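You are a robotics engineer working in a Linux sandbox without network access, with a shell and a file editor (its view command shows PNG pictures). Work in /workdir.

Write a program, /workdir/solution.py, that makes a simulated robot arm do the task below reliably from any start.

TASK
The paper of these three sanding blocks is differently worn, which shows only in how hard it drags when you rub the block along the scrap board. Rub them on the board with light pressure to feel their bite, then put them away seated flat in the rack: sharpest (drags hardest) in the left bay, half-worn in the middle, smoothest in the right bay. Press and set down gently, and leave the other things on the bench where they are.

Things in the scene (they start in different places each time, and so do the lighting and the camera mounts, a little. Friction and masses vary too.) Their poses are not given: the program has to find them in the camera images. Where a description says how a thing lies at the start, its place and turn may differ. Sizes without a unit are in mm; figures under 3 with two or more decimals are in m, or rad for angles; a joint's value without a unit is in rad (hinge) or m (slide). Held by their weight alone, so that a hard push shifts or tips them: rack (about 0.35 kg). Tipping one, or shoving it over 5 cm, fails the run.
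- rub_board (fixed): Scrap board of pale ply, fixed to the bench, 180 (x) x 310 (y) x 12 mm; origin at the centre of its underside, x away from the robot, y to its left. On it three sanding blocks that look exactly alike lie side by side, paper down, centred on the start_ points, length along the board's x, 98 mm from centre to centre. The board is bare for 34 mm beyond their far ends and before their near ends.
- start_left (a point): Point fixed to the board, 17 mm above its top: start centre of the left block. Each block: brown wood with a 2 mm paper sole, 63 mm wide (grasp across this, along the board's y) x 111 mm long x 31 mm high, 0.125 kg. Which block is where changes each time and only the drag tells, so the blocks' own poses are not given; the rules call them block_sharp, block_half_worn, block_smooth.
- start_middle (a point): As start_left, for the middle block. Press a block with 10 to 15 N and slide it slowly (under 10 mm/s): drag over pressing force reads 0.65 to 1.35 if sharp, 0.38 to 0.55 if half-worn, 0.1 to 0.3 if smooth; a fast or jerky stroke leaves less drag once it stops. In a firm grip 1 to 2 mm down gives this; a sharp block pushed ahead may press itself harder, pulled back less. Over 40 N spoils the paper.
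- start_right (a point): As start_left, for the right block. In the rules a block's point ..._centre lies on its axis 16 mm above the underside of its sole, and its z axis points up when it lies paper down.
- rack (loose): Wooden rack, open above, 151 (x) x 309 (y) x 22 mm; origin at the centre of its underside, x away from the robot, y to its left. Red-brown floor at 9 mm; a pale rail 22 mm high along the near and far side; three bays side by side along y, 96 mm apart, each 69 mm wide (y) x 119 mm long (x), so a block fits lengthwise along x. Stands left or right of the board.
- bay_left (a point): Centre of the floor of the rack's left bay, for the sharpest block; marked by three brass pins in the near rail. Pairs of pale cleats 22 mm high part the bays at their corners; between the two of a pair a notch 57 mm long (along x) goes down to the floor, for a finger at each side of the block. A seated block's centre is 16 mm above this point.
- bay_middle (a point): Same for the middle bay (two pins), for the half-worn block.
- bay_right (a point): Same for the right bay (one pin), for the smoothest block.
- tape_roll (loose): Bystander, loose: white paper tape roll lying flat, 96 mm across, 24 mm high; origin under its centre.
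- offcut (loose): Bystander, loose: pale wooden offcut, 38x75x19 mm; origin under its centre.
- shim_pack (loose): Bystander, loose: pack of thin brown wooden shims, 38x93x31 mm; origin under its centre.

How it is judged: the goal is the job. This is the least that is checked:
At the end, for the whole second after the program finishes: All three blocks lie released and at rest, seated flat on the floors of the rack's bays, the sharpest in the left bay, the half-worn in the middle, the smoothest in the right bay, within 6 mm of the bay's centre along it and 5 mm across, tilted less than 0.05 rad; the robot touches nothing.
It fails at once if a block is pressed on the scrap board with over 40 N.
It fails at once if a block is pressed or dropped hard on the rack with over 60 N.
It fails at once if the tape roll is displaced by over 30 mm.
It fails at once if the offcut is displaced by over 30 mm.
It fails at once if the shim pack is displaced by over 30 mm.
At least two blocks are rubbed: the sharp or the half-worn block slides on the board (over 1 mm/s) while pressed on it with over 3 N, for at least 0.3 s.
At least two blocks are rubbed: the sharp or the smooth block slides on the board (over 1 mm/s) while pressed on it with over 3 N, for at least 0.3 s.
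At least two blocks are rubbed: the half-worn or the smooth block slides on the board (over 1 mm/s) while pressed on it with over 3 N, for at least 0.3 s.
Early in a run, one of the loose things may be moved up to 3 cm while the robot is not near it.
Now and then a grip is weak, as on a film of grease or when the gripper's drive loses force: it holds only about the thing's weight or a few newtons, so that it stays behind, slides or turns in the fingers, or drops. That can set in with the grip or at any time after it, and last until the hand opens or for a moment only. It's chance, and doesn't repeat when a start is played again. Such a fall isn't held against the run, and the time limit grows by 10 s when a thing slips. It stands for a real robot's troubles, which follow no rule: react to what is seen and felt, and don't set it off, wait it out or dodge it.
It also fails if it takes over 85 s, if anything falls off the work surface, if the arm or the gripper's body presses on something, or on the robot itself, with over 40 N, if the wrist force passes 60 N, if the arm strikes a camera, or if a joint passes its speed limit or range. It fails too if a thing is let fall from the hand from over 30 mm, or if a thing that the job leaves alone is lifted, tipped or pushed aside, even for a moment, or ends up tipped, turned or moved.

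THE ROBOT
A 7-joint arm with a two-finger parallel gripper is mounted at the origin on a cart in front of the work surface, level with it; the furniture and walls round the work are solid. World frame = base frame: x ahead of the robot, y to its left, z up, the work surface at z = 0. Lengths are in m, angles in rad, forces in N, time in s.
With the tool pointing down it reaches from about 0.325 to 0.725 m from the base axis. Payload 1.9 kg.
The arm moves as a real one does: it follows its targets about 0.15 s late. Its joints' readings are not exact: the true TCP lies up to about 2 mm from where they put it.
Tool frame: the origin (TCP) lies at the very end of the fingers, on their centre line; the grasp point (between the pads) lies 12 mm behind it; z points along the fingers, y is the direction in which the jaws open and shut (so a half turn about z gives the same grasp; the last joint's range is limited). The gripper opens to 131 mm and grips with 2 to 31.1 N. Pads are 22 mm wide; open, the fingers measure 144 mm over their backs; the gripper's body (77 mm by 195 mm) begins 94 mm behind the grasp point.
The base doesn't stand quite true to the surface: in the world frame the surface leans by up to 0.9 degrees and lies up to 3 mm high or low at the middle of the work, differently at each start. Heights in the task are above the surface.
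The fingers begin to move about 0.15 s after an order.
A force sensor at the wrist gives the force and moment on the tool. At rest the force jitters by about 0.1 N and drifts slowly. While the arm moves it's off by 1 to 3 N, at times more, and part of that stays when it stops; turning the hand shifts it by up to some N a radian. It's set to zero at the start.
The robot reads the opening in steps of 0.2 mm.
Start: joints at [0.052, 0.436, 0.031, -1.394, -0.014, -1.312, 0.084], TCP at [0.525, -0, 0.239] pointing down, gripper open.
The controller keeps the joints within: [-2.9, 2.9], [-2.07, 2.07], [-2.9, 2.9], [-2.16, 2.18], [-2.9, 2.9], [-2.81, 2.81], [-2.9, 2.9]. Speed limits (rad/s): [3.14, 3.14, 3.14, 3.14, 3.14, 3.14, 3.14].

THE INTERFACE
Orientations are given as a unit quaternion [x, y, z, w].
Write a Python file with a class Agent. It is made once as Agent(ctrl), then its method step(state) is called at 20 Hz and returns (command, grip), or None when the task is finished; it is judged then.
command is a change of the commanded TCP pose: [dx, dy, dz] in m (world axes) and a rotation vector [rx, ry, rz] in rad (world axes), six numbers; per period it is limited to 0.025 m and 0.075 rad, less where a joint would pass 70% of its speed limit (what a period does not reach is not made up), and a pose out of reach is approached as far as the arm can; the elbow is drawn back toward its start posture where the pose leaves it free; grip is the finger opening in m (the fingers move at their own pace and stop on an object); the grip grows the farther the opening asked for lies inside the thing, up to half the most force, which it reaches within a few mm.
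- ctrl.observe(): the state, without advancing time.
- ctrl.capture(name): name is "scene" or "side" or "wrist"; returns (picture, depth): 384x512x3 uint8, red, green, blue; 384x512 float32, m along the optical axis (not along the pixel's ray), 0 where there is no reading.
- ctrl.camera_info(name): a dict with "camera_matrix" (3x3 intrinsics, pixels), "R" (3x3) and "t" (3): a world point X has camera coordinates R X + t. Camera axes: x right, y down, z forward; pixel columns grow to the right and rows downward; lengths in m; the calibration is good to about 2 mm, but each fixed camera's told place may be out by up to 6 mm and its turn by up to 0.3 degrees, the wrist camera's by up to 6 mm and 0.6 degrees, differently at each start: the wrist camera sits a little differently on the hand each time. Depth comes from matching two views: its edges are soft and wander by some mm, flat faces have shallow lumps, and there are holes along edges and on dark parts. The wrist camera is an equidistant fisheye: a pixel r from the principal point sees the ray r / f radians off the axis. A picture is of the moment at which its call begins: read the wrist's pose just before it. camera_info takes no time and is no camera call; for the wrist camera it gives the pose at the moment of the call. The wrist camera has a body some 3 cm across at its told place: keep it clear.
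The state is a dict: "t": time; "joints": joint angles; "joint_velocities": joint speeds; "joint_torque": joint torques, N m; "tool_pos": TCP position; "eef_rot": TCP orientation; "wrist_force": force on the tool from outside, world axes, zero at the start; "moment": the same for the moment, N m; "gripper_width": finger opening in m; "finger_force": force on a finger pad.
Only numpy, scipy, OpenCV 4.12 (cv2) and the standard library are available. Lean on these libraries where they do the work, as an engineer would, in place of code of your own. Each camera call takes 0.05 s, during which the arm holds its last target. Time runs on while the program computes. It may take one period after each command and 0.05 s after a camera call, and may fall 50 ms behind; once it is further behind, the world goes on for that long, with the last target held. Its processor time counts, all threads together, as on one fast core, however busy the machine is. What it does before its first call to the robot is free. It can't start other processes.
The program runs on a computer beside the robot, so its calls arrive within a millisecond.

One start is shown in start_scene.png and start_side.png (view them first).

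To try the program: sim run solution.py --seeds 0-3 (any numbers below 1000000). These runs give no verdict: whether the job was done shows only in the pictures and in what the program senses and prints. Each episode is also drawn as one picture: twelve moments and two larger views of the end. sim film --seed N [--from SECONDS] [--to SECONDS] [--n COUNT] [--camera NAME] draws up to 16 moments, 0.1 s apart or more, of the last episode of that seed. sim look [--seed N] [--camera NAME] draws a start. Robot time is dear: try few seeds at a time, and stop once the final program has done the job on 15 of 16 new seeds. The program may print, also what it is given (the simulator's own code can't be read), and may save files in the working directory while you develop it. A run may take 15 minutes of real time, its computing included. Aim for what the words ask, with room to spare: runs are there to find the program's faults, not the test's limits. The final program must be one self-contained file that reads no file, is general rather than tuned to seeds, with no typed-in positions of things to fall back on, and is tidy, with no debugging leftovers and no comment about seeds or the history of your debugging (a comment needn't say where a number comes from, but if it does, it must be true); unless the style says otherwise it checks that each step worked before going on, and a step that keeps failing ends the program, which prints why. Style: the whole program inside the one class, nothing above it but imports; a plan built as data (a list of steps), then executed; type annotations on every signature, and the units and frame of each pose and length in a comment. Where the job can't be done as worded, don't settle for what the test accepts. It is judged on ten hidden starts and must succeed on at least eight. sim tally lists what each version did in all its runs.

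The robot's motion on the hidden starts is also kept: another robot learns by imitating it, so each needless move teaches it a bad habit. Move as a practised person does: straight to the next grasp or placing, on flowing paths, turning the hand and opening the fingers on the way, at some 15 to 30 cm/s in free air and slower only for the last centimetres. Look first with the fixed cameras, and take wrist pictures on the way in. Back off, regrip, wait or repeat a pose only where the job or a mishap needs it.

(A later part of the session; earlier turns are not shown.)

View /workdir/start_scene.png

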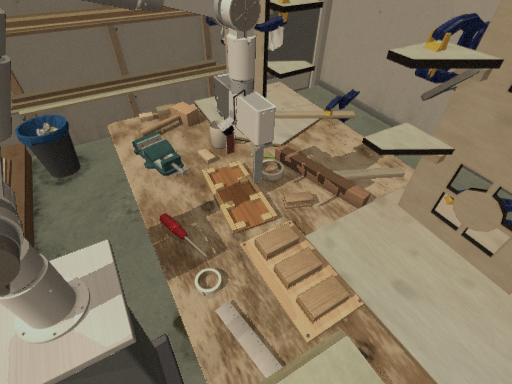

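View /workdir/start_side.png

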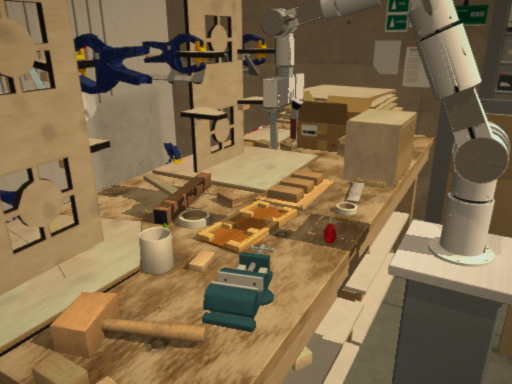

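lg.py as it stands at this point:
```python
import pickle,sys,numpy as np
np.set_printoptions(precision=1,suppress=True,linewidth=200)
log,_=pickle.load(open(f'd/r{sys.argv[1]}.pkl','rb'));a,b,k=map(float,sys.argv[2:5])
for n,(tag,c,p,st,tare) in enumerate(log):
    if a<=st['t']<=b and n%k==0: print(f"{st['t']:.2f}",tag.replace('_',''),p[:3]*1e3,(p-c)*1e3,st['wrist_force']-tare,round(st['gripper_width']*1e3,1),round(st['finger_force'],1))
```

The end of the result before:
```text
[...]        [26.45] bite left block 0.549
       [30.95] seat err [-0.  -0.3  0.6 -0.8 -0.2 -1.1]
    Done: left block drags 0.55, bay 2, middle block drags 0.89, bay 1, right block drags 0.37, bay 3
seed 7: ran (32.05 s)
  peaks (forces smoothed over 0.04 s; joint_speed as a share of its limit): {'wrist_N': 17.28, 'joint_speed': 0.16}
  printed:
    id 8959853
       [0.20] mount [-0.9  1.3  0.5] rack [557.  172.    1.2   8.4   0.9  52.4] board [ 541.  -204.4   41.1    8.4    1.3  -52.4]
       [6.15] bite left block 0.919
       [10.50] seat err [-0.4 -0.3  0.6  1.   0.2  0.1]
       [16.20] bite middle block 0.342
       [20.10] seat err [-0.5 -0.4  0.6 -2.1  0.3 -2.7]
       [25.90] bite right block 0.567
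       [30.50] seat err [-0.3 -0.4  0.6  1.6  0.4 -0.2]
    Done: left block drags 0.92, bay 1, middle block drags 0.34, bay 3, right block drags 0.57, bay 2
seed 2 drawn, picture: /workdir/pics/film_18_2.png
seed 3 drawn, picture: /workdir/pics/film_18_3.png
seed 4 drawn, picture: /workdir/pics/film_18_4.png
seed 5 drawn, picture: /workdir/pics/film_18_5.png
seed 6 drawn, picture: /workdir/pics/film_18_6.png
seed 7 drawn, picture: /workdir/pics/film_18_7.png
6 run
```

```bash
cd /workdir; python3 lg.py 3063149 1.5 10 2; echo; python3 lg.py 7863964 22.4 24.6 1; echo; python3 lg.py 8959853 2 14 2
```

View /workdir/pics/film_18_2.png

```text
1.50 pick/finishglides [527.2  75.8  41.8] [ 0.   0.9 18.1  0.7  1.5  3.4] [ 0.5 -0.7 -0.9] 88.1 0.0
1.60 pick/finishglides [527.1  75.6  30.7] [-0.1  0.7 10.6  0.3  1.5  1.6] [ 0.1  0.3 -0.3] 88.1 0.0
1.70 pick/finishglides [526.9  75.2  23.4] [-0.3  0.4  3.7 -0.   1.6  0.7] [-0.2 -0.5 -0.5] 88.1 0.0
1.80 pick/wait [527.1  75.3  20.6] [-0.1  0.4  0.9  0.2  0.6  0.6] [-0.3 -0.2 -0.3] 88.1 0.0
1.90 pick/wait [527.5  75.2  20.3] [ 0.3  0.3  0.6  0.3 -0.8  0.4] [-0.1 -0.3 -0. ] 88.1 0.0
2.00 pick [527.6  75.2  20.2] [ 0.4  0.3  0.5  0.4 -1.1  0.3] [-0.   0.1 -0.2] 83.2 0.0
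2.10 pick [527.4  75.2  20.1] [ 0.3  0.3  0.4  0.5 -0.8  0.4] [-0.  -0.5  0.6] 64.8 1.5
2.25 rub [527.5  75.3  20. ] [ 0.3  0.4  1.1  0.5 -0.9  0.3] [-0.2 -0.1  0.7] 63.1 15.5
2.35 rub [527.6  75.2  19.9] [ 0.4  0.4  1.8  0.6 -1.  -0.2] [-0.1  0.4  1.6] 63.1 14.4
2.45 rub [527.6  75.3  19.1] [ 0.4  0.4  1.8  0.8 -1.1 -0.4] [0.2 0.3 1.5] 63.1 14.3
2.55 rub [527.5  75.3  18.2] [ 0.3  0.4  1.6  0.9 -0.8 -0.7] [0.1 0.5 1.2] 63.1 14.3
2.65 rub [527.4  75.3  17.3] [ 0.2  0.5  1.6  1.  -0.3 -0.7] [0.4 0.7 1.3] 63.1 14.3
2.75 rub [527.3  75.4  16.4] [ 0.1  0.5  1.5  1.  -0.  -0.6] [0.6 1.1 1.4] 63.1 14.3
2.85 letgo/unload/wait [527.2  75.2  15.6] [ 0.   0.3  0.4  0.5  0.1 -0.3] [0.2 1.  1.5] 63.1 14.3
2.95 letgo/unload/wait [527.2  75.2  15. ] [-0.1 -0.  -0.8 -0.1  0.2  0.3] [0.3 0.6 1.5] 63.1 14.3
3.05 letgo/open [527.2  75.   15. ] [-0.1 -0.3 -1.  -0.5  0.2  0.4] [0.3 0.6 1.2] 63.1 14.3
3.15 letgo/open [527.1  74.9  15. ] [-0.2 -0.4 -1.  -0.7  0.5  0.3] [1.  0.5 0.9] 63.1 14.3
3.25 find/rise [526.3  74.2  14.9] [-1.  -1.1 -2.6 -2.   2.5  0. ] [ 0.3 -0.4  0.3] 75.1 0.0
3.35 find/rise [526.4  74.4  15.4] [ -0.9  -0.9 -10.4  -1.6   2.1   0.2] [ 0.7 -0.2  0.5] 79.4 0.0
3.45 find/finishglides [525.7  74.2  18.4] [ -1.5  -1.1 -21.9  -1.9   3.8  -0.3] [-0.1  0.2 -0.3] 79.9 0.0
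3.55 find/finishglides [526.3  74.7  28.4] [ -0.9  -0.7 -25.1  -1.1   2.6  -0.2] [ 0.6  0.3 -0.1] 79.9 0.0
3.65 find/finishglides [527.7  74.7  43.1] [  0.4  -0.6 -16.3  -0.2  -1.   -0.6] [ 0.2 -0.8  0.2] 79.9 0.0
3.75 find/finishglides [528.5  75.   54.8] [ 1.2 -0.3 -5.   0.7 -3.6 -0.5] [-0.3  0.3  1.3] 79.9 0.0
3.90 pick/finishglides [527.4  75.   59.5] [ 0.2 -0.2 -0.9  0.4 -1.4  0.4] [0.  0.2 0.6] 79.9 0.0
4.05 pick/finishglides [527.   74.8  59.6] [ 0.1  0.2  1.6 -0.5  1.1  3.5] [ 0.4 -0.2  0.4] 84.2 0.0
4.15 pick/finishglides [527.   75.   59.7] [0.3 0.7 9.6 0.1 0.7 4.1] [-0.2  0.1  0.5] 87.5 0.0
4.25 pick/finishglides [528.4  75.1  57.6] [ 1.7  0.8 19.1  1.5 -4.4  2.8] [0.5 0.3 1.2] 87.9 0.0
4.35 pick/finishglides [527.5  74.6  48.4] [ 0.8  0.4 20.6  0.8 -2.2  0.9] [-0.1  0.1  0.2] 88.1 0.0
4.45 pick/finishglides [526.6  74.7  36.5] [-0.1  0.4 14.9  0.1  0.5  0.7] [0.3 0.9 0.3] 88.1 0.0
4.55 pick/finishglides [526.   74.4  26.6] [-0.7  0.1  6.7 -0.5  2.2  0.3] [0.1 0.2 0.1] 88.1 0.0
4.65 pick [526.   74.4  21.5] [-0.7  0.2  1.6 -0.5  2.   0.3] [ 0.4 -0.3  0.3] 88.1 0.0
4.75 pick/wait [526.6  74.5  20.3] [-0.1  0.2  0.4 -0.1  0.5  0.2] [ 0.3 -0.   0.3] 88.1 0.0
4.85 pick/wait [526.9  74.4  20.3] [ 0.2  0.1  0.4  0.1 -0.6 -0. ] [0.6 0.  0.2] 88.1 0.0
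4.95 pick [526.8  74.3  20.2] [ 0.1  0.   0.3  0.2 -0.5 -0.2] [-0.1  0.1 -0. ] 74.7 0.0
5.05 rub [526.9  74.3  20.2] [ 0.2  0.   0.7  0.2 -0.7 -0.3] [-0.1  0.1  0.2] 63.1 15.5
5.20 rub [526.9  74.3  20.2] [ 0.2  0.1  1.5  0.4 -0.6 -0.2] [-0.3  0.5  1.2] 63.1 15.5
5.30 rub [527.   74.3  20.2] [ 0.3  0.   2.3  0.4 -0.6 -0.3] [-1.3  0.4  4.7] 63.1 15.5
5.40 rub [526.9  74.3  20.2] [ 0.6 -0.   2.8  0.3 -0.5 -0.2] [-2.7  0.4  9. ] 63.1 15.5
5.50 rub [526.9  74.3  20.2] [ 1.4 -0.1  3.1  0.4 -0.6 -0.2] [-3.6  0.5 11.6] 63.1 15.6
5.60 rub [526.9  74.3  20.2] [ 2.2 -0.3  3.1  0.5 -1.8 -0.2] [-3.6  1.  14.2] 63.1 15.5
5.70 rub [527.   74.3  20.2] [ 3.1 -0.4  3.   0.6 -3.7 -0.1] [-3.1  0.7 15.8] 63.1 15.5
5.80 rub [527.   74.3  20.2] [ 3.8 -0.5  2.9  0.6 -6.1  0.2] [-2.   0.5 14.6] 63.1 15.5
5.90 rub [527.   74.3  20.2] [ 4.6 -0.6  2.9  0.7 -8.8  0.8] [-0.9  0.4 12.6] 63.1 15.5
6.00 rub [527.   74.3  20.1] [  5.4  -0.8   3.1   0.6 -11.3   1.3] [ 0.2  0.4 11.8] 63.1 15.5
6.10 rub [527.   74.3  20.1] [  6.2  -0.9   3.3   0.6 -13.5   1.9] [ 0.9  0.2 11.6] 63.1 15.5
6.20 rub [527.   74.3  20.1] [  7.   -1.    3.6   0.8 -15.7   2.2] [ 1.7  0.2 11.5] 63.1 15.5
6.30 rub [527.   74.3  20.1] [  7.8  -1.1   3.8   0.9 -17.8   2.6] [ 2.1 -0.  11.7] 63.1 15.5
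6.40 rub [527.   74.3  20.1] [  8.6  -1.3   4.1   1.  -19.8   3. ] [ 2.5 -0.2 11.4] 63.1 15.5
6.50 rub [527.   74.3  20.1] [  9.4  -1.4   4.3   1.2 -21.6   3.3] [ 3.3 -0.2 10.8] 63.1 15.5
6.60 rub [524.8  74.6  19.3] [  7.9  -1.2   4.    2.  -17.5  -1.6] [ 1.1 -0.6  1.9] 63.1 11.6
6.70 rub [519.2  74.8  16.4] [ 3.2 -1.2  1.9  0.3 -1.9 -3.6] [0.  0.1 3.9] 63.1 15.5
6.80 rub [519.3  74.8  16.4] [ 4.  -1.3  2.7 -0.5 -0.6 -4.3] [ 1.5 -0.8  7. ] 63.1 15.6
6.90 rub [519.3  74.8  16.3] [ 4.8 -1.4  3.1 -0.8 -2.7 -4.8] [ 1.3 -1.  10.7] 63.1 15.6
7.00 rub [519.3  74.8  16.3] [ 5.7 -1.5  3.3 -0.8 -6.6 -4.9] [ 1.8 -0.9 11.6] 63.1 15.6
7.10 rub [519.4  74.8  16.2] [  6.5  -1.6   3.4  -0.5 -10.8  -4.7] [ 2.  -1.1 12. ] 63.1 15.5
7.20 letgo/unload/wait [519.3  74.8  16.2] [  5.2  -1.3   2.7  -0.2 -10.6  -3. ] [ 2.8 -1.4 11.7] 63.1 15.5
7.30 letgo/unload/wait [519.3  74.8  16.2] [ 1.3 -0.3  0.7  0.2 -4.2  0.2] [ 2.9 -1.1 11. ] 63.1 15.5
7.40 letgo/open [519.3  74.8  16.2] [-0.1 -0.  -0.   0.3 -1.5  1.4] [ 1.9 -0.8  9. ] 63.1 15.5
7.50 letgo/open [519.3  74.9  16.2] [-0.1  0.  -0.   0.2 -0.6  1.3] [ 0.3 -0.4  6.8] 63.1 15.5
7.60 find/rise [517.   75.2  14.3] [-2.3  0.4 -3.4 -0.2  5.3  1.1] [-0.6  0.2 -0.2] 75.1 0.0
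7.70 find/rise [518.1  74.7  15.4] [ -1.2  -0.1 -10.6  -0.3   2.7   0.3] [-0.1  0.1 -0.3] 79.4 0.0
7.80 find/finishglides [517.1  74.7  17.7] [ -2.3  -0.2 -22.7  -1.    5.8   0.3] [-0.9  0.1 -0.6] 79.9 0.0
7.90 find/finishglides [518.1  74.7  28.1] [ -1.3  -0.1 -25.5  -0.6   3.6   0. ] [-1.5 -0.9 -0.5] 79.9 0.0
8.00 find/finishglides [519.5  74.8  42.8] [  0.1  -0.  -16.5   0.2  -0.3  -0.2] [-0.2  0.   0.8] 79.9 0.0
8.10 find/finishglides [520.4  75.   54.7] [ 1.   0.1 -5.1  1.  -3.2 -0.3] [ 0.3 -0.2  1.8] 79.9 0.0
8.25 pick/finishglides [519.5  74.9  59.4] [-0.5  0.2 -0.9  0.5 -1.9  1. ] [-0.5  0.2 -0.1] 79.9 0.0
8.40 pick/finishglides [519.   74.7  59.7] [-3.5  0.8  1.8 -0.7 -1.4  6.3] [-0.2  0.1 -0.3] 84.2 0.0
8.50 pick/finishglides [521.2  74.7  60.5] [-2.8  1.3 10.4  0.1 -4.4  7. ] [ 0.1 -0.4  0. ] 87.5 0.0
8.60 pick/finishglides [523.1  73.7  56.8] [-1.3  0.3 18.3 -0.  -3.6  3.5] [ 0.1 -0.3 -0.2] 87.9 0.0
8.70 pick/finishglides [524.5  73.6  47.9] [ 0.1  0.2 20.1  0.3 -2.1  1.1] [ 0.1 -0.2  0. ] 88.1 0.0
8.80 pick/finishglides [524.6  73.5  36.5] [ 0.2  0.2 14.9  0.1 -0.1  0.4] [ 0.1 -0.4  0.5] 88.1 0.0
8.90 pick/finishglides [523.8  73.4  26.6] [-0.6  0.   6.7 -0.4  2.2  0. ] [ 0.1  0.3 -0.3] 88.1 0.0
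9.00 pick [523.9  73.3  21.5] [-0.5 -0.   1.6 -0.4  1.8  0.1] [-0.6  0.1 -0.2] 88.1 0.0
9.10 pick/wait [524.4  73.4  20.3] [-0.   0.   0.4 -0.1  0.4  0. ] [-0.3  0.1 -0. ] 88.1 0.0
9.20 pick/wait [524.7  73.4  20.3] [ 0.3  0.   0.4  0.1 -0.7  0.1] [-0.4  0.  -0. ] 88.1 0.0
9.30 pick [524.6  73.4  20.2] [ 0.2  0.   0.3  0.1 -0.5  0.1] [-0.1 -0.1 -0.1] 74.7 0.0
9.40 rub [524.6  73.5  20.2] [ 0.3  0.1  0.7  0.2 -0.8  0.1] [-0.1  0.1  0.2] 63.1 15.5
9.55 rub [524.7  73.5  20.2] [ 0.3  0.1  1.5  0.4 -0.7  0. ] [-0.5  0.3  1.4] 63.1 15.5
9.65 rub [524.7  73.5  20.2] [ 0.3  0.1  2.3  0.4 -0.6  0. ] [-1.5  0.2  4.8] 63.1 15.5
9.75 rub [524.6  73.5  20.2] [ 0.7  0.1  2.8  0.4 -0.6  0. ] [-2.7  0.4  9.2] 63.1 15.5
9.85 rub [524.6  73.5  20.2] [ 1.5 -0.   3.   0.4 -0.7  0.1] [-3.6  0.4 11.7] 63.1 15.5
9.95 rub [524.7  73.5  20.1] [ 2.3 -0.2  3.1  0.6 -1.9  0.1] [-3.7  1.  14. ] 63.1 15.5

22.40 pick/finishglides [ 533.9 -308.1   43.1] [-1.3  2.2 19.6  0.7  1.2 -5.2] [-1.2 -1.3  1.1] 88.1 0.0
22.45 pick/finishglides [ 535.  -307.8   37.3] [-0.2  2.5 17.4  2.3  0.8 -1.5] [-1.1 -1.5  1.9] 88.1 0.0
22.50 pick/finishglides [ 535.6 -308.3   31.8] [ 0.4  2.  14.4  2.   0.3  0.3] [-0.5 -1.9  1.7] 88.1 0.0
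22.55 pick/finishglides [ 535.6 -308.7   26.9] [ 0.4  1.7 10.7  1.7  0.5  1.1] [-0.1 -2.   1.6] 88.1 0.0
22.60 pick/finishglides [ 535.6 -308.5   22.6] [0.5 1.8 6.8 2.1 0.8 1.7] [-0.3 -1.9  1.7] 88.1 0.0
22.65 pick/finishglides [ 535.7 -308.2   19.3] [0.5 2.1 3.5 2.5 1.  2.1] [-0.1 -1.6  1.8] 88.1 0.0
22.70 pick [ 535.7 -308.3   17.3] [0.5 2.1 1.5 2.4 0.9 2.3] [-0.5 -1.3  1.5] 88.1 0.0
22.75 pick/wait [ 535.6 -309.    16.5] [0.4 1.4 0.7 1.4 0.5 1.8] [ 0.1 -1.3  1.3] 88.1 0.0
22.80 pick/wait [ 535.7 -309.5   16.4] [ 0.5  0.8  0.6  0.5 -0.1  1.4] [-0.3 -1.6  1.3] 88.1 0.0
22.85 pick/wait [ 535.7 -309.9   16.4] [ 0.6  0.5  0.6  0.  -0.6  1. ] [-0.2 -1.2  1.4] 88.1 0.0
22.90 pick/wait [ 535.8 -310.    16.5] [ 0.6  0.3  0.6 -0.2 -1.   0.9] [-0.4 -1.3  1.4] 88.1 0.0
22.95 pick [ 535.8 -310.    16.4] [ 0.6  0.3  0.6 -0.2 -1.   0.8] [0.1 0.  0.2] 83.2 0.0
23.00 pick [ 535.6 -310.1   16.3] [ 0.4  0.2  0.5 -0.2 -0.8  0.6] [ 0.1 -0.1 -0.2] 74.7 0.0
23.05 pick [ 535.5 -310.5   16.2] [ 0.3 -0.2  0.4 -1.  -0.6  1. ] [ 0.  -1.1 -0.4] 64.8 0.4
23.10 rub [ 535.5 -310.5   16.3] [ 0.3 -0.2  0.8 -0.6 -1.   0.3] [ 0.3  0.4 -0.4] 63.1 15.5
23.20 rub [ 535.5 -310.5   16.3] [ 0.3 -0.2  1.2 -0.6 -0.7  0.2] [0.3 0.3 0.4] 63.1 15.5
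23.25 rub [ 535.5 -310.5   16.2] [ 0.3 -0.2  1.6 -0.7 -0.6  0.3] [0.  0.4 0.8] 63.1 15.5
23.30 rub [ 535.5 -310.5   16. ] [ 0.3 -0.2  1.8 -0.6 -0.6  0.1] [0.7 0.1 0.2] 63.3 4.1
23.35 rub [ 535.3 -310.5   15.5] [ 0.1 -0.2  1.6 -0.5 -0.2  0.1] [ 0.4 -0.4  0.1] 63.3 2.7
23.40 rub [ 535.1 -310.5   14.8] [-0.  -0.2  1.4 -0.3  0.3 -0. ] [ 0.3 -0.5 -0.1] 63.3 2.6
23.45 rub [ 535.1 -310.5   14.4] [-0.1 -0.2  1.4 -0.1  0.6 -0.1] [-0.   0.  -0.2] 63.3 2.6
23.50 rub [ 535.1 -310.5   14. ] [-0.1 -0.1  1.4 -0.   0.7  0. ] [ 0.3 -0.5 -0.3] 63.3 2.6
23.55 rub [ 535.1 -310.5   13.7] [-0.1 -0.2  1.4 -0.1  0.7 -0.1] [ 0.4 -0.1  0.1] 63.3 2.6
23.60 rub [ 535.1 -310.5   13.2] [-0.1 -0.2  1.4  0.   0.7 -0.2] [ 0.1 -0.3 -0.1] 63.3 2.6
23.65 rub [ 535.1 -310.5   12.9] [-0.1 -0.2  1.4 -0.   0.6 -0.1] [ 0.2 -0.1  0.1] 63.3 2.6
23.70 rub [ 535.1 -310.5   12.5] [-0.1 -0.2  1.5 -0.   0.5 -0.2] [-0.1 -0.1  0.1] 63.3 2.6
23.75 letgo/unload/wait [ 535.  -310.5   12. ] [-0.1 -0.2  1.  -0.1  0.5 -0.2] [-0.  -0.   0.1] 63.3 2.6
23.80 letgo/unload/wait [ 535.  -310.5   11.7] [-0.1 -0.2  0.5 -0.1  0.2 -0.2] [-0.1  0.1  0.1] 63.3 2.6
23.85 letgo/unload/wait [ 535.1 -310.5   11.3] [-0.  -0.1 -0.2 -0.  -0.1 -0.1] [-0.3 -0.   0.1] 63.3 2.6
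23.90 letgo/unload/wait [ 535.  -310.5   11.1] [-0.1 -0.  -0.7  0.1 -0.1 -0.1] [ 0.  -0.1  0.3] 63.3 2.6
23.95 letgo/open [ 535.  -310.5   11.1] [-0.   0.  -0.9  0.1 -0.2 -0. ] [-0.3 -0.2 -0. ] 63.3 2.6
24.00 letgo/open [ 535.  -310.5   11.1] [-0.   0.  -1.   0.1 -0.2 -0. ] [-0.1 -0.2 -0.1] 63.3 2.6
24.05 letgo/open [ 535.  -310.5   11.1] [-0.1  0.  -0.9  0.1 -0.1  0.1] [ 0.  -0.2 -0.1] 63.3 2.6
24.10 letgo/open [ 534.9 -310.5   11.1] [-0.1  0.  -0.9  0.2  0.1 -0. ] [-0.  -0.4 -0. ] 63.3 2.6
24.15 find/rise [ 534.5 -310.2   11.1] [-0.5  0.3 -1.1  0.9  1.2 -0.1] [-0.7  0.1 -0.2] 67.9 0.0
24.20 find/rise [ 534.6 -310.1   11. ] [-0.5  0.4 -2.5  1.1  1.3  0. ] [-0.1  0.  -0.2] 75.3 0.0
24.25 find/rise [ 534.4 -310.    11. ] [-0.6  0.5 -5.6  1.2  1.5  0.1] [-0.5  0.1 -0.1] 78.3 0.0
24.30 find/rise [ 534.3 -310.1   11.3] [ -0.7   0.4 -10.6   1.3   1.8  -0.1] [-0.6  0.1 -0.2] 79.4 0.0
24.35 find/rise [ 534.1 -310.    12.1] [ -1.    0.5 -16.6   1.5   2.5   0. ] [-0.1  0.3 -0.7] 79.7 0.0
24.40 find/finishglides [ 533.9 -309.8   14.3] [ -1.1   0.7 -22.1   1.9   3.   -0.1] [-0.5  0.  -0.8] 79.9 0.0
24.45 find/finishglides [ 533.9 -309.9   18.3] [ -1.2   0.6 -25.4   1.7   3.2  -0.2] [-0.2 -0.8 -0.7] 79.9 0.0
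24.50 find/finishglides [ 534.  -310.3   24.3] [ -1.    0.2 -25.4   0.9   2.7  -0.3] [-0.6 -0.   0.1] 79.9 0.0
24.55 find/finishglides [ 534.5 -310.8   31.7] [ -0.6  -0.3 -22.1  -0.2   1.3  -0.4] [-0.2  0.3 -0.2] 79.9 0.0
24.60 find/finishglides [ 535.1 -311.2   39.3] [  0.   -0.6 -16.4  -1.4  -0.5  -0.4] [ 0.  -0.3  1.1] 79.9 0.0

2.00 pick/wait [ 547.7 -105.8   21.2] [ 0.4  0.   0.6 -0.1 -1.   0.2] [ 0.2  0.1 -0.1] 88.1 0.0
2.10 pick [ 547.6 -105.8   21. ] [ 0.3  0.   0.4 -0.1 -0.8  0.2] [-0.2  0.1  0.2] 74.7 0.0
2.20 rub [ 547.6 -105.7   21. ] [ 0.2  0.1  0.8  0.1 -0.7 -0.2] [-0.1 -0.   0.4] 63.1 15.5
2.35 rub [ 547.6 -105.7   21. ] [ 0.3  0.1  1.6  0.1 -0.7 -0.1] [-0.5  0.3  1.6] 63.1 15.5
2.45 rub [ 547.6 -105.7   21. ] [ 0.3  0.1  2.4  0.2 -0.5 -0.2] [-1.3  1.   4.9] 63.1 15.5
2.55 rub [ 547.6 -105.7   21. ] [ 0.2  0.1  2.8  0.2 -0.4 -0.2] [-2.4  1.4  8.7] 63.1 15.5
2.65 rub [ 547.6 -105.7   21. ] [ 1.   0.   3.2  0.  -0.4 -0.2] [-3.1  1.7 10.9] 63.1 15.6
2.75 rub [ 547.6 -105.8   21. ] [ 1.9 -0.   3.3 -0.1 -1.2 -0.2] [-3.1  1.9 13.1] 63.1 15.6
2.85 rub [ 547.6 -105.8   20.9] [ 2.6 -0.1  3.2 -0.2 -2.7 -0.1] [-2.8  2.2 15.3] 63.1 15.6
2.95 rub [ 547.6 -105.8   20.9] [ 3.5 -0.1  3.1 -0.4 -5.3 -0. ] [-2.   1.9 14.6] 63.1 15.6
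3.05 rub [ 547.7 -105.8   21. ] [ 4.3 -0.2  3.2 -0.7 -8.1  0.2] [-0.8  1.5 13.1] 63.1 15.6
3.15 rub [ 547.7 -105.7   20.9] [  5.1  -0.2   3.4  -0.8 -10.7  -0.1] [ 0.2  1.2 11.9] 63.1 15.6
3.25 rub [ 547.7 -105.7   20.9] [  5.9  -0.2   3.6  -0.9 -13.1  -0.3] [ 0.8  1.  11.8] 63.1 15.6
3.35 rub [ 547.7 -105.7   20.9] [  6.7  -0.3   3.8  -1.  -15.3  -0.4] [ 1.4  1.1 11.8] 63.1 15.6
3.45 rub [ 547.6 -105.8   20.9] [  7.5  -0.3   4.   -1.2 -17.5  -0.8] [ 2.   1.  12.1] 63.1 15.6
3.55 rub [ 547.7 -105.7   20.9] [  8.3  -0.3   4.2  -1.3 -19.5  -0.9] [ 2.4  0.9 12. ] 63.1 15.6
3.65 rub [ 547.6 -105.7   20.9] [  9.1  -0.3   4.4  -1.5 -21.3  -0.9] [ 3.2  1.  12.1] 63.1 15.6
3.75 rub [ 547.6 -105.8   20.9] [  9.9  -0.5   4.6  -1.7 -23.2  -1. ] [ 3.6  0.8 11.7] 63.1 15.6
3.85 rub [ 547.7 -105.8   20.9] [ 10.7  -0.5   4.9  -1.9 -25.2  -1.2] [ 4.5  0.7 11.7] 63.1 15.6
3.95 rub [ 547.6 -105.8   20.9] [ 11.5  -0.5   5.1  -2.1 -27.   -1.2] [ 5.   0.7 11.5] 63.1 15.6
4.05 rub [ 547.7 -105.8   20.9] [ 12.3  -0.6   5.3  -2.2 -28.9  -1.4] [ 5.8  0.5 11.6] 63.1 15.6
4.15 rub [ 547.7 -105.7   20.9] [ 13.1  -0.5   5.6  -2.3 -30.8  -1.4] [ 6.3  0.7 11.6] 63.1 15.6
4.25 rub [ 547.6 -105.8   20.9] [ 13.8  -0.6   5.7  -2.4 -32.5  -1.6] [ 7.   0.4 11.6] 63.1 15.6
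4.35 rub [ 547.6 -105.8   20.9] [ 14.6  -0.7   6.   -2.6 -34.4  -1.6] [ 7.6  0.4 11.7] 63.1 15.6
4.45 rub [ 547.6 -105.7   20.9] [ 15.4  -0.7   6.2  -2.8 -36.3  -1.7] [ 8.3  0.5 11.5] 63.1 15.6
4.55 rub [ 547.6 -105.8   20.9] [ 16.2  -0.8   6.4  -2.9 -38.1  -1.8] [ 9.   0.4 11.9] 63.1 15.6
4.65 rub [ 547.7 -105.7   20.9] [ 17.1  -0.8   6.7  -3.1 -40.2  -1.9] [ 9.5  0.1 12. ] 63.1 15.6
4.75 rub [ 547.6 -105.8   20.9] [ 17.8  -0.9   6.8  -3.3 -41.8  -1.7] [10.2  0.2 11.9] 63.1 15.6
4.85 rub [ 547.6 -105.8   20.9] [ 18.6  -0.9   7.   -3.5 -43.7  -1.6] [10.9  0.2 12.1] 63.1 15.6
4.95 rub [ 547.3 -105.8   20.9] [ 19.1  -1.    7.1  -3.7 -44.8  -1.1] [11.3  0.2 11.9] 63.1 15.6
5.05 rub [ 546.8 -105.9   20.9] [ 19.4  -1.1   7.2  -3.9 -45.1  -0.6] [11.  -0.  12.8] 63.1 15.6
5.15 rub [ 546.2 -105.8   20.9] [ 19.6  -1.1   7.3  -4.  -45.2   0.1] [11.2 -0.3 12.5] 63.1 15.6
5.25 rub [ 545.7 -105.9   20.9] [ 19.9  -1.2   7.2  -4.3 -45.3   0.6] [10.8 -0.5 14.6] 63.1 15.6
5.35 rub [ 545.  -105.9   20.9] [ 20.   -1.2   7.   -4.4 -44.8   1.2] [10.6 -0.6 14.1] 63.1 15.6
5.45 rub [ 544.1 -105.9   20.9] [ 19.9  -1.3   7.   -4.6 -44.2   2. ] [11.4 -0.2 12.6] 63.1 15.6
5.55 rub [ 543.  -105.9   20.8] [ 19.6  -1.3   7.   -4.8 -42.6   2.8] [11.1 -0.2 12. ] 63.1 15.6
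5.65 rub [ 542.  -105.9   20.8] [ 19.4  -1.4   7.   -5.1 -41.1   3.5] [10.3 -0.9 13.1] 63.1 15.6
5.75 rub [ 541.6 -105.9   20.8] [ 19.8  -1.4   7.1  -5.3 -42.    4.6] [11.7 -0.9 12.4] 63.1 15.6
5.85 rub [ 540.8 -105.8   20.8] [ 19.8  -1.4   7.2  -5.4 -42.    5.7] [11.4 -0.8 12.5] 63.1 15.6
5.95 rub [ 540.2 -105.8   20.8] [ 20.   -1.4   7.3  -5.5 -43.    6.2] [11.5 -0.6 12.6] 63.1 15.6
6.05 rub [ 539.6 -105.8   20.8] [ 20.2  -1.5   7.3  -5.5 -43.7   6.4] [12.1 -0.6 12.6] 63.1 15.6
6.15 rub/unload/wait [ 539.  -105.8   20.8] [ 19.4  -1.4   7.   -5.3 -42.9   6. ] [12.4 -0.6 12.8] 63.1 15.6
6.30 rub/unload/wait [ 538.2 -105.8   20.8] [ 3.  -0.3  1.4 -1.1 -8.5  0.7] [11.8 -0.7 12.2] 63.1 15.5
6.40 place/carry/travel/rise [ 538.2 -105.8   20.9] [-0.8  0.  -1.4  0.4  0.2 -0.5] [7.1 0.  8.6] 63.1 15.5
6.50 place/carry/travel/rise [ 538.2 -105.8   20.9] [-0.8 -0.  -9.7  0.6  1.3 -0.6] [2.  0.4 4.2] 63.1 15.5
6.60 place/carry/travel/rise [ 535.7 -105.8   21.6] [ -3.3   0.  -24.1   1.3   7.9  -1.5] [-0.2 -0.7 -1.3] 63.1 15.5
6.70 place/carry/wait [ 536.1 -105.8   31.3] [ -3.   -0.9 -29.4   1.    7.4  -1.4] [-0.6 -0.5 -2. ] 63.1 15.5
6.80 place/carry/wait [ 538.5 -106.4   47.9] [ -0.7  -7.2 -20.7  -0.5   1.   -3. ] [-0.4 -1.3 -0.4] 63.1 15.5
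6.90 place/carry/wait [ 539.4 -105.1   61.8] [ -0.3 -19.4  -8.3  -1.6  -1.8  -7.6] [-0.2 -0.8 -0.6] 63.1 15.5
7.00 place/carry/wait [539.7 -98.   68.5] [ -0.6 -33.5  -1.7  -1.9  -2.1 -13. ] [-0.6 -1.3 -0.7] 63.1 15.5
7.10 place/carry/wait [540.2 -82.3  69.9] [ -0.9 -44.   -0.5  -1.   -0.7 -16. ] [-0.5 -0.7 -0.3] 63.1 15.5
7.20 place/carry/wait [540.2 -59.6  69.9] [ -1.6 -48.2  -0.7   0.3   1.8 -16.6] [-0.5 -1.2 -0.7] 63.1 15.5
7.30 place/carry/wait [541.2 -33.3  70.3] [ -1.4 -49.   -0.6   0.7   1.5 -15.6] [ 0.5 -0.6  0.2] 63.1 15.5
7.40 place/carry/wait [542.   -6.3  70.5] [ -1.5 -48.9  -0.6   0.9   1.7 -14.8] [-0.  -0.3 -2.4] 63.1 15.5
7.50 place/carry/wait [542.2  20.6  70.5] [ -2.  -49.   -0.8   0.8   2.  -14.7] [-1.1 -0.5 -1.6] 63.1 15.5
7.60 place/carry/wait [543.4  47.6  71.5] [ -1.7 -49.   -0.1   0.8   0.4 -14.4] [ 0.6  0.9 -0.3] 63.1 15.5
7.70 place/carry/wait [544.   74.5  71.7] [ -1.8 -49.1  -0.1   0.8   0.7 -14.6] [ 0.4  0.2 -1.1] 63.1 15.5
7.80 place/carry/wait [544.7 101.5  71.8] [ -1.9 -49.1  -0.2   0.8   0.9 -14.4] [ 0.2  0.1 -0.5] 63.1 15.5
7.90 place/carry/wait [545.3 128.4  72. ] [ -2.1 -49.1  -0.3   0.7   1.1 -14.4] [-0.   0.1 -1.4] 63.1 15.5
8.00 place/carry/wait [546.1 155.3  72.2] [ -2.1 -49.2  -0.3   0.6   1.2 -14.5] [-0.6 -0.8  0.2] 63.1 15.5
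8.10 place/carry/wait [546.7 182.3  72.3] [ -2.2 -47.9  -0.4   0.5   1.5 -13.9] [-0.8  0.3 -1. ] 63.1 15.5
8.25 place/lineup/wait [547.4 222.   72. ] [ -2.3 -35.4  -0.9   2.8   1.3  -7.2] [ 0.3  0.3 -1.2] 63.1 15.5
8.35 place/wait [547.8 235.8  72.5] [  0.8 -28.4  -0.4  -1.8   2.7 -13.6] [ 0.6 -2.  -2.4] 63.1 15.5
8.45 place/wait [548.7 255.3  72.3] [  7.9  -7.9   1.8   1.   -0.4 -15.4] [ 0.6  1.5 -1.4] 63.1 15.5
8.55 place/wait [543.4 265.3  71.3] [ 7.1  4.2  7.6  2.6  2.2 -9.9] [-0.2  1.  -0.5] 63.1 15.5
8.65 place [540.3 261.2  68.7] [ 4.8  0.5 13.9 -1.5  0.  -7.7] [ 0.1 -0.3 -0.6] 63.1 15.5
8.80 place/finishglides [535.9 260.   60.3] [ 0.4 -0.7 14.3 -0.1  1.  -1.6] [-0.8 -0.5 -0.5] 63.1 15.5
8.90 place/finishglides [537.1 260.4  53.5] [ 1.8 -0.1  9.5  3.7 -2.9  0.5] [ 0.4 -0.3 -0.1] 63.1 15.5
9.00 place/finishglides [534.5 259.6  45.5] [-0.7 -0.9  4.5  1.1  3.6  0.9] [-0.3  0.1 -1.1] 63.1 15.5
9.10 place/finishglides [535.5 260.7  43.8] [ 0.3  0.2  7.2  1.5 -0.2  0.3] [ 0.2 -0.1 -0.9] 63.1 15.5
9.20 place/finishglides [535.5 260.8  40.6] [ 0.3  0.3  9.   0.9 -0.8  0. ] [ 0.1 -0.1 -0.5] 63.1 15.5
9.30 place/finishglides [535.3 260.6  35.9] [ 0.1  0.1  8.7  0.4 -0.3 -0.1] [-0.4 -0.4 -0.3] 63.1 15.5
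9.40 place/finishglides [535.2 260.5  30.9] [-0.   0.   6.7  0.1  0.2 -0.1] [-0.4 -0.2 -0.5] 63.1 15.5
9.50 place/finishglides [535.  260.4  26.6] [-0.2 -0.1  3.7 -0.2  0.6 -0. ] [-0.6 -0.6 -0.1] 63.1 15.5
9.60 place/finishglides [535.1 260.3  24. ] [-0.1 -0.2  1.3 -0.5  0.4 -0.2] [-0.4  0.5 -0.1] 63.1 15.5
9.70 place/touchdown [535.3 260.3  23.1] [ 0.1 -0.2  1.2 -0.5 -0.1  0.1] [-0.  -0.2  0.1] 63.1 15.5
9.80 place/touchdown [535.5 260.5  22.8] [ 0.3 -0.1  1.7 -0.1 -0.7  0.1] [-0.3 -0.4 -0.1] 63.1 15.5
9.90 place/touchdown [535.5 260.5  22.4] [ 0.3 -0.   2.1  0.1 -0.8  0.1] [-0.4 -0.4  1.4] 63.1 15.5
10.00 place/open [535.5 260.5  22.4] [ 0.3  0.   0.   0.1 -0.8  0.2] [-1.9 -0.7  5.5] 63.1 15.5
10.10 place/open [535.5 260.5  22.3] [ 0.3  0.  -0.   0.1 -0.8  0.3] [-1.7 -0.8  5.7] 63.1 15.5
10.20 check/check/rise [535.  260.4  21.3] [-0.2 -0.1 -2.6 -0.1  0.4 -0.2] [-0.8 -0.7  0.1] 75.1 0.0
10.30 check/check/rise [535.2 260.4  22. ] [ -0.   -0.1 -10.1  -0.2  -0.    0. ] [-0. -0.  1.] 79.4 0.0
10.40 check/check [533.5 259.7  23.6] [ -1.7  -0.8 -22.7  -1.9   4.8  -0.1] [-0.9 -1.3  0.4] 79.9 0.0
10.55 pick/wait [536.  260.6  38.5] [  0.8   1.  -23.7   0.4  -2.    0.2] [ 0.2 -0.6  1.8] 79.9 0.0
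10.65 pick/wait [534.  259.6  50.3] [ -1.3   5.7 -13.7  -2.    3.    1.7] [-1.5  0.2  1.6] 79.9 0.0
10.75 pick/wait [537.1 260.   63.3] [ 1.6 19.5 -0.7  2.6 -7.   6.8] [-0.4  0.1  1.7] 86.6 0.0
10.85 pick/wait [535.  253.2  63.9] [-0.7 34.  -0.1  2.1 -1.1 12.2] [-0.9  1.   1.4] 87.9 0.0
10.95 pick/wait [534.9 237.2  63.6] [-1.1 44.2 -0.4  0.5  0.4 14.6] [ 0.3  0.2 -0.3] 88.1 0.0
11.05 pick/wait [535.8 214.1  63.9] [-0.6 48.1 -0.1 -0.5  0.1 13.8] [-0.1  1.2  0.8] 88.1 0.0
11.15 pick/wait [536.5 187.9  64.2] [-0.2 48.9  0.2 -1.  -0.2 12.9] [-0.8  0.  -0.2] 88.1 0.0
11.25 pick/wait [537.  161.   64.4] [-0.1 49.   0.4 -1.1 -0.5 12.3] [-1.6 -0.5  1.7] 88.1 0.0
11.35 pick/wait [537.3 133.9  64.5] [-0.1 48.9  0.5 -1.1 -0.6 12. ] [-0.2 -0.1  1.2] 88.1 0.0
11.45 pick/wait [537.6 107.   64.6] [-0.1 48.9  0.6 -1.  -0.7 11.9] [-0.2 -0.4  1.1] 88.1 0.0
11.55 pick/wait [537.9  80.   64.6] [-0.2 49.   0.6 -1.  -0.8 11.8] [-1.  -0.8  1.4] 88.1 0.0
11.65 pick/wait [538.2  53.   64.7] [-0.2 49.   0.7 -0.9 -0.9 11.9] [0.1 0.6 0.7] 88.1 0.0
11.75 pick/wait [538.5  26.1  64.8] [-0.3 49.1  0.7 -1.  -1.  12. ] [-0.8 -1.5  1. ] 88.1 0.0
11.85 pick/wait [538.7  -0.8  64.7] [-0.4 49.1  0.7 -0.9 -1.3 12. ] [ 0.5  0.  -0.2] 88.1 0.0
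11.95 pick/wait [538.9 -27.9  65.2] [-0.5 49.1  1.1 -1.  -2.  11.9] [0.8 0.2 0.8] 88.1 0.0
12.05 pick/wait [539.2 -54.8  65.2] [-0.6 49.2  1.1 -1.  -2.  11.9] [-0.8  0.8  0.5] 88.1 0.0
12.15 pick/wait [539.4 -81.8  65.2] [-0.8 49.1  1.1 -1.  -1.9 11.6] [-0.6  0.1  0.8] 88.1 0.0
12.25 pick/wait [ 539.5 -109.1   65.2] [-1.  48.4  1.1 -1.  -1.8 10.2] [ 0.4 -0.3  1.5] 88.1 0.0
12.40 pick/finishglides [ 539.4 -149.2   65. ] [-1.7 38.9  3.2 -2.8 -1.8 11.3] [-0.  -1.2  0.7] 88.1 0.0
12.50 pick/finishglides [ 539.9 -164.6   65. ] [-1.6 33.8 10.1  0.3 -1.2 20.7] [-1.5  1.3  1.2] 88.1 0.0
12.60 pick/finishglides [ 540.5 -189.2   61.5] [-1.1 12.9 17.6 -2.9 -2.5  6.1] [ 0.3 -2.7 -0.5] 88.1 0.0
12.70 pick/finishglides [ 539.9 -200.5   53.5] [-1.7  2.  21.3 -2.2 -0.3 -2.7] [-0.8 -1.   1.5] 88.1 0.0
12.80 pick/finishglides [ 541.7 -201.1   42.1] [ 0.1  1.4 18.3  0.6 -0.7 -0.2] [ 0.3 -0.8  1. ] 88.1 0.0
12.90 pick/finishglides [ 541.6 -201.5   31.1] [-0.   1.  11.   0.7  0.6  0.6] [-0.5  0.1  1.3] 88.1 0.0
13.00 pick/finishglides [ 541.4 -201.2   23.3] [-0.2  1.3  3.6  1.2  1.7  1.7] [ 0.1 -0.1  0.5] 88.1 0.0
13.10 pick/wait [ 541.6 -201.6   20.5] [0.  0.8 0.8 0.6 0.8 1.4] [-0.3 -0.4  0.9] 88.1 0.0
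13.20 pick/wait [ 541.9 -202.2   20.3] [ 0.4  0.2  0.6 -0.2 -0.6  0.9] [-0.1 -0.4  1. ] 88.1 0.0
13.30 pick [ 541.9 -202.3   20.1] [ 0.3  0.2  0.4 -0.1 -0.6  0.5] [ 0.2 -0.   0.1] 83.2 0.0
13.40 pick [ 541.8 -202.4   20. ] [ 0.2  0.   0.3 -0.2 -0.5  0.3] [-0.4  0.5 -0. ] 64.8 1.3
13.55 rub [ 541.8 -202.6   20. ] [ 0.2 -0.2  1.1 -0.4 -0.6  0.1] [-0.  0.  1.] 63.1 15.5
13.65 rub [ 541.8 -202.6   20. ] [ 0.2 -0.1  1.9 -0.3 -0.6  0.1] [-0.2  0.2  2.1] 63.1 15.5
13.75 rub [ 541.9 -202.6   20. ] [ 0.3 -0.1  2.6 -0.4 -0.7  0.2] [-1.2  1.1  5.4] 63.1 15.5
13.85 rub [ 541.8 -202.6   20. ] [ 0.6 -0.1  3.1 -0.4 -0.5  0.1] [-1.9  1.5  8.9] 63.1 15.5
13.95 rub [ 541.8 -202.6   20. ] [ 1.4 -0.2  3.5 -0.5 -0.7  0.1] [-2.7  1.8 11.1] 63.1 15.5
```

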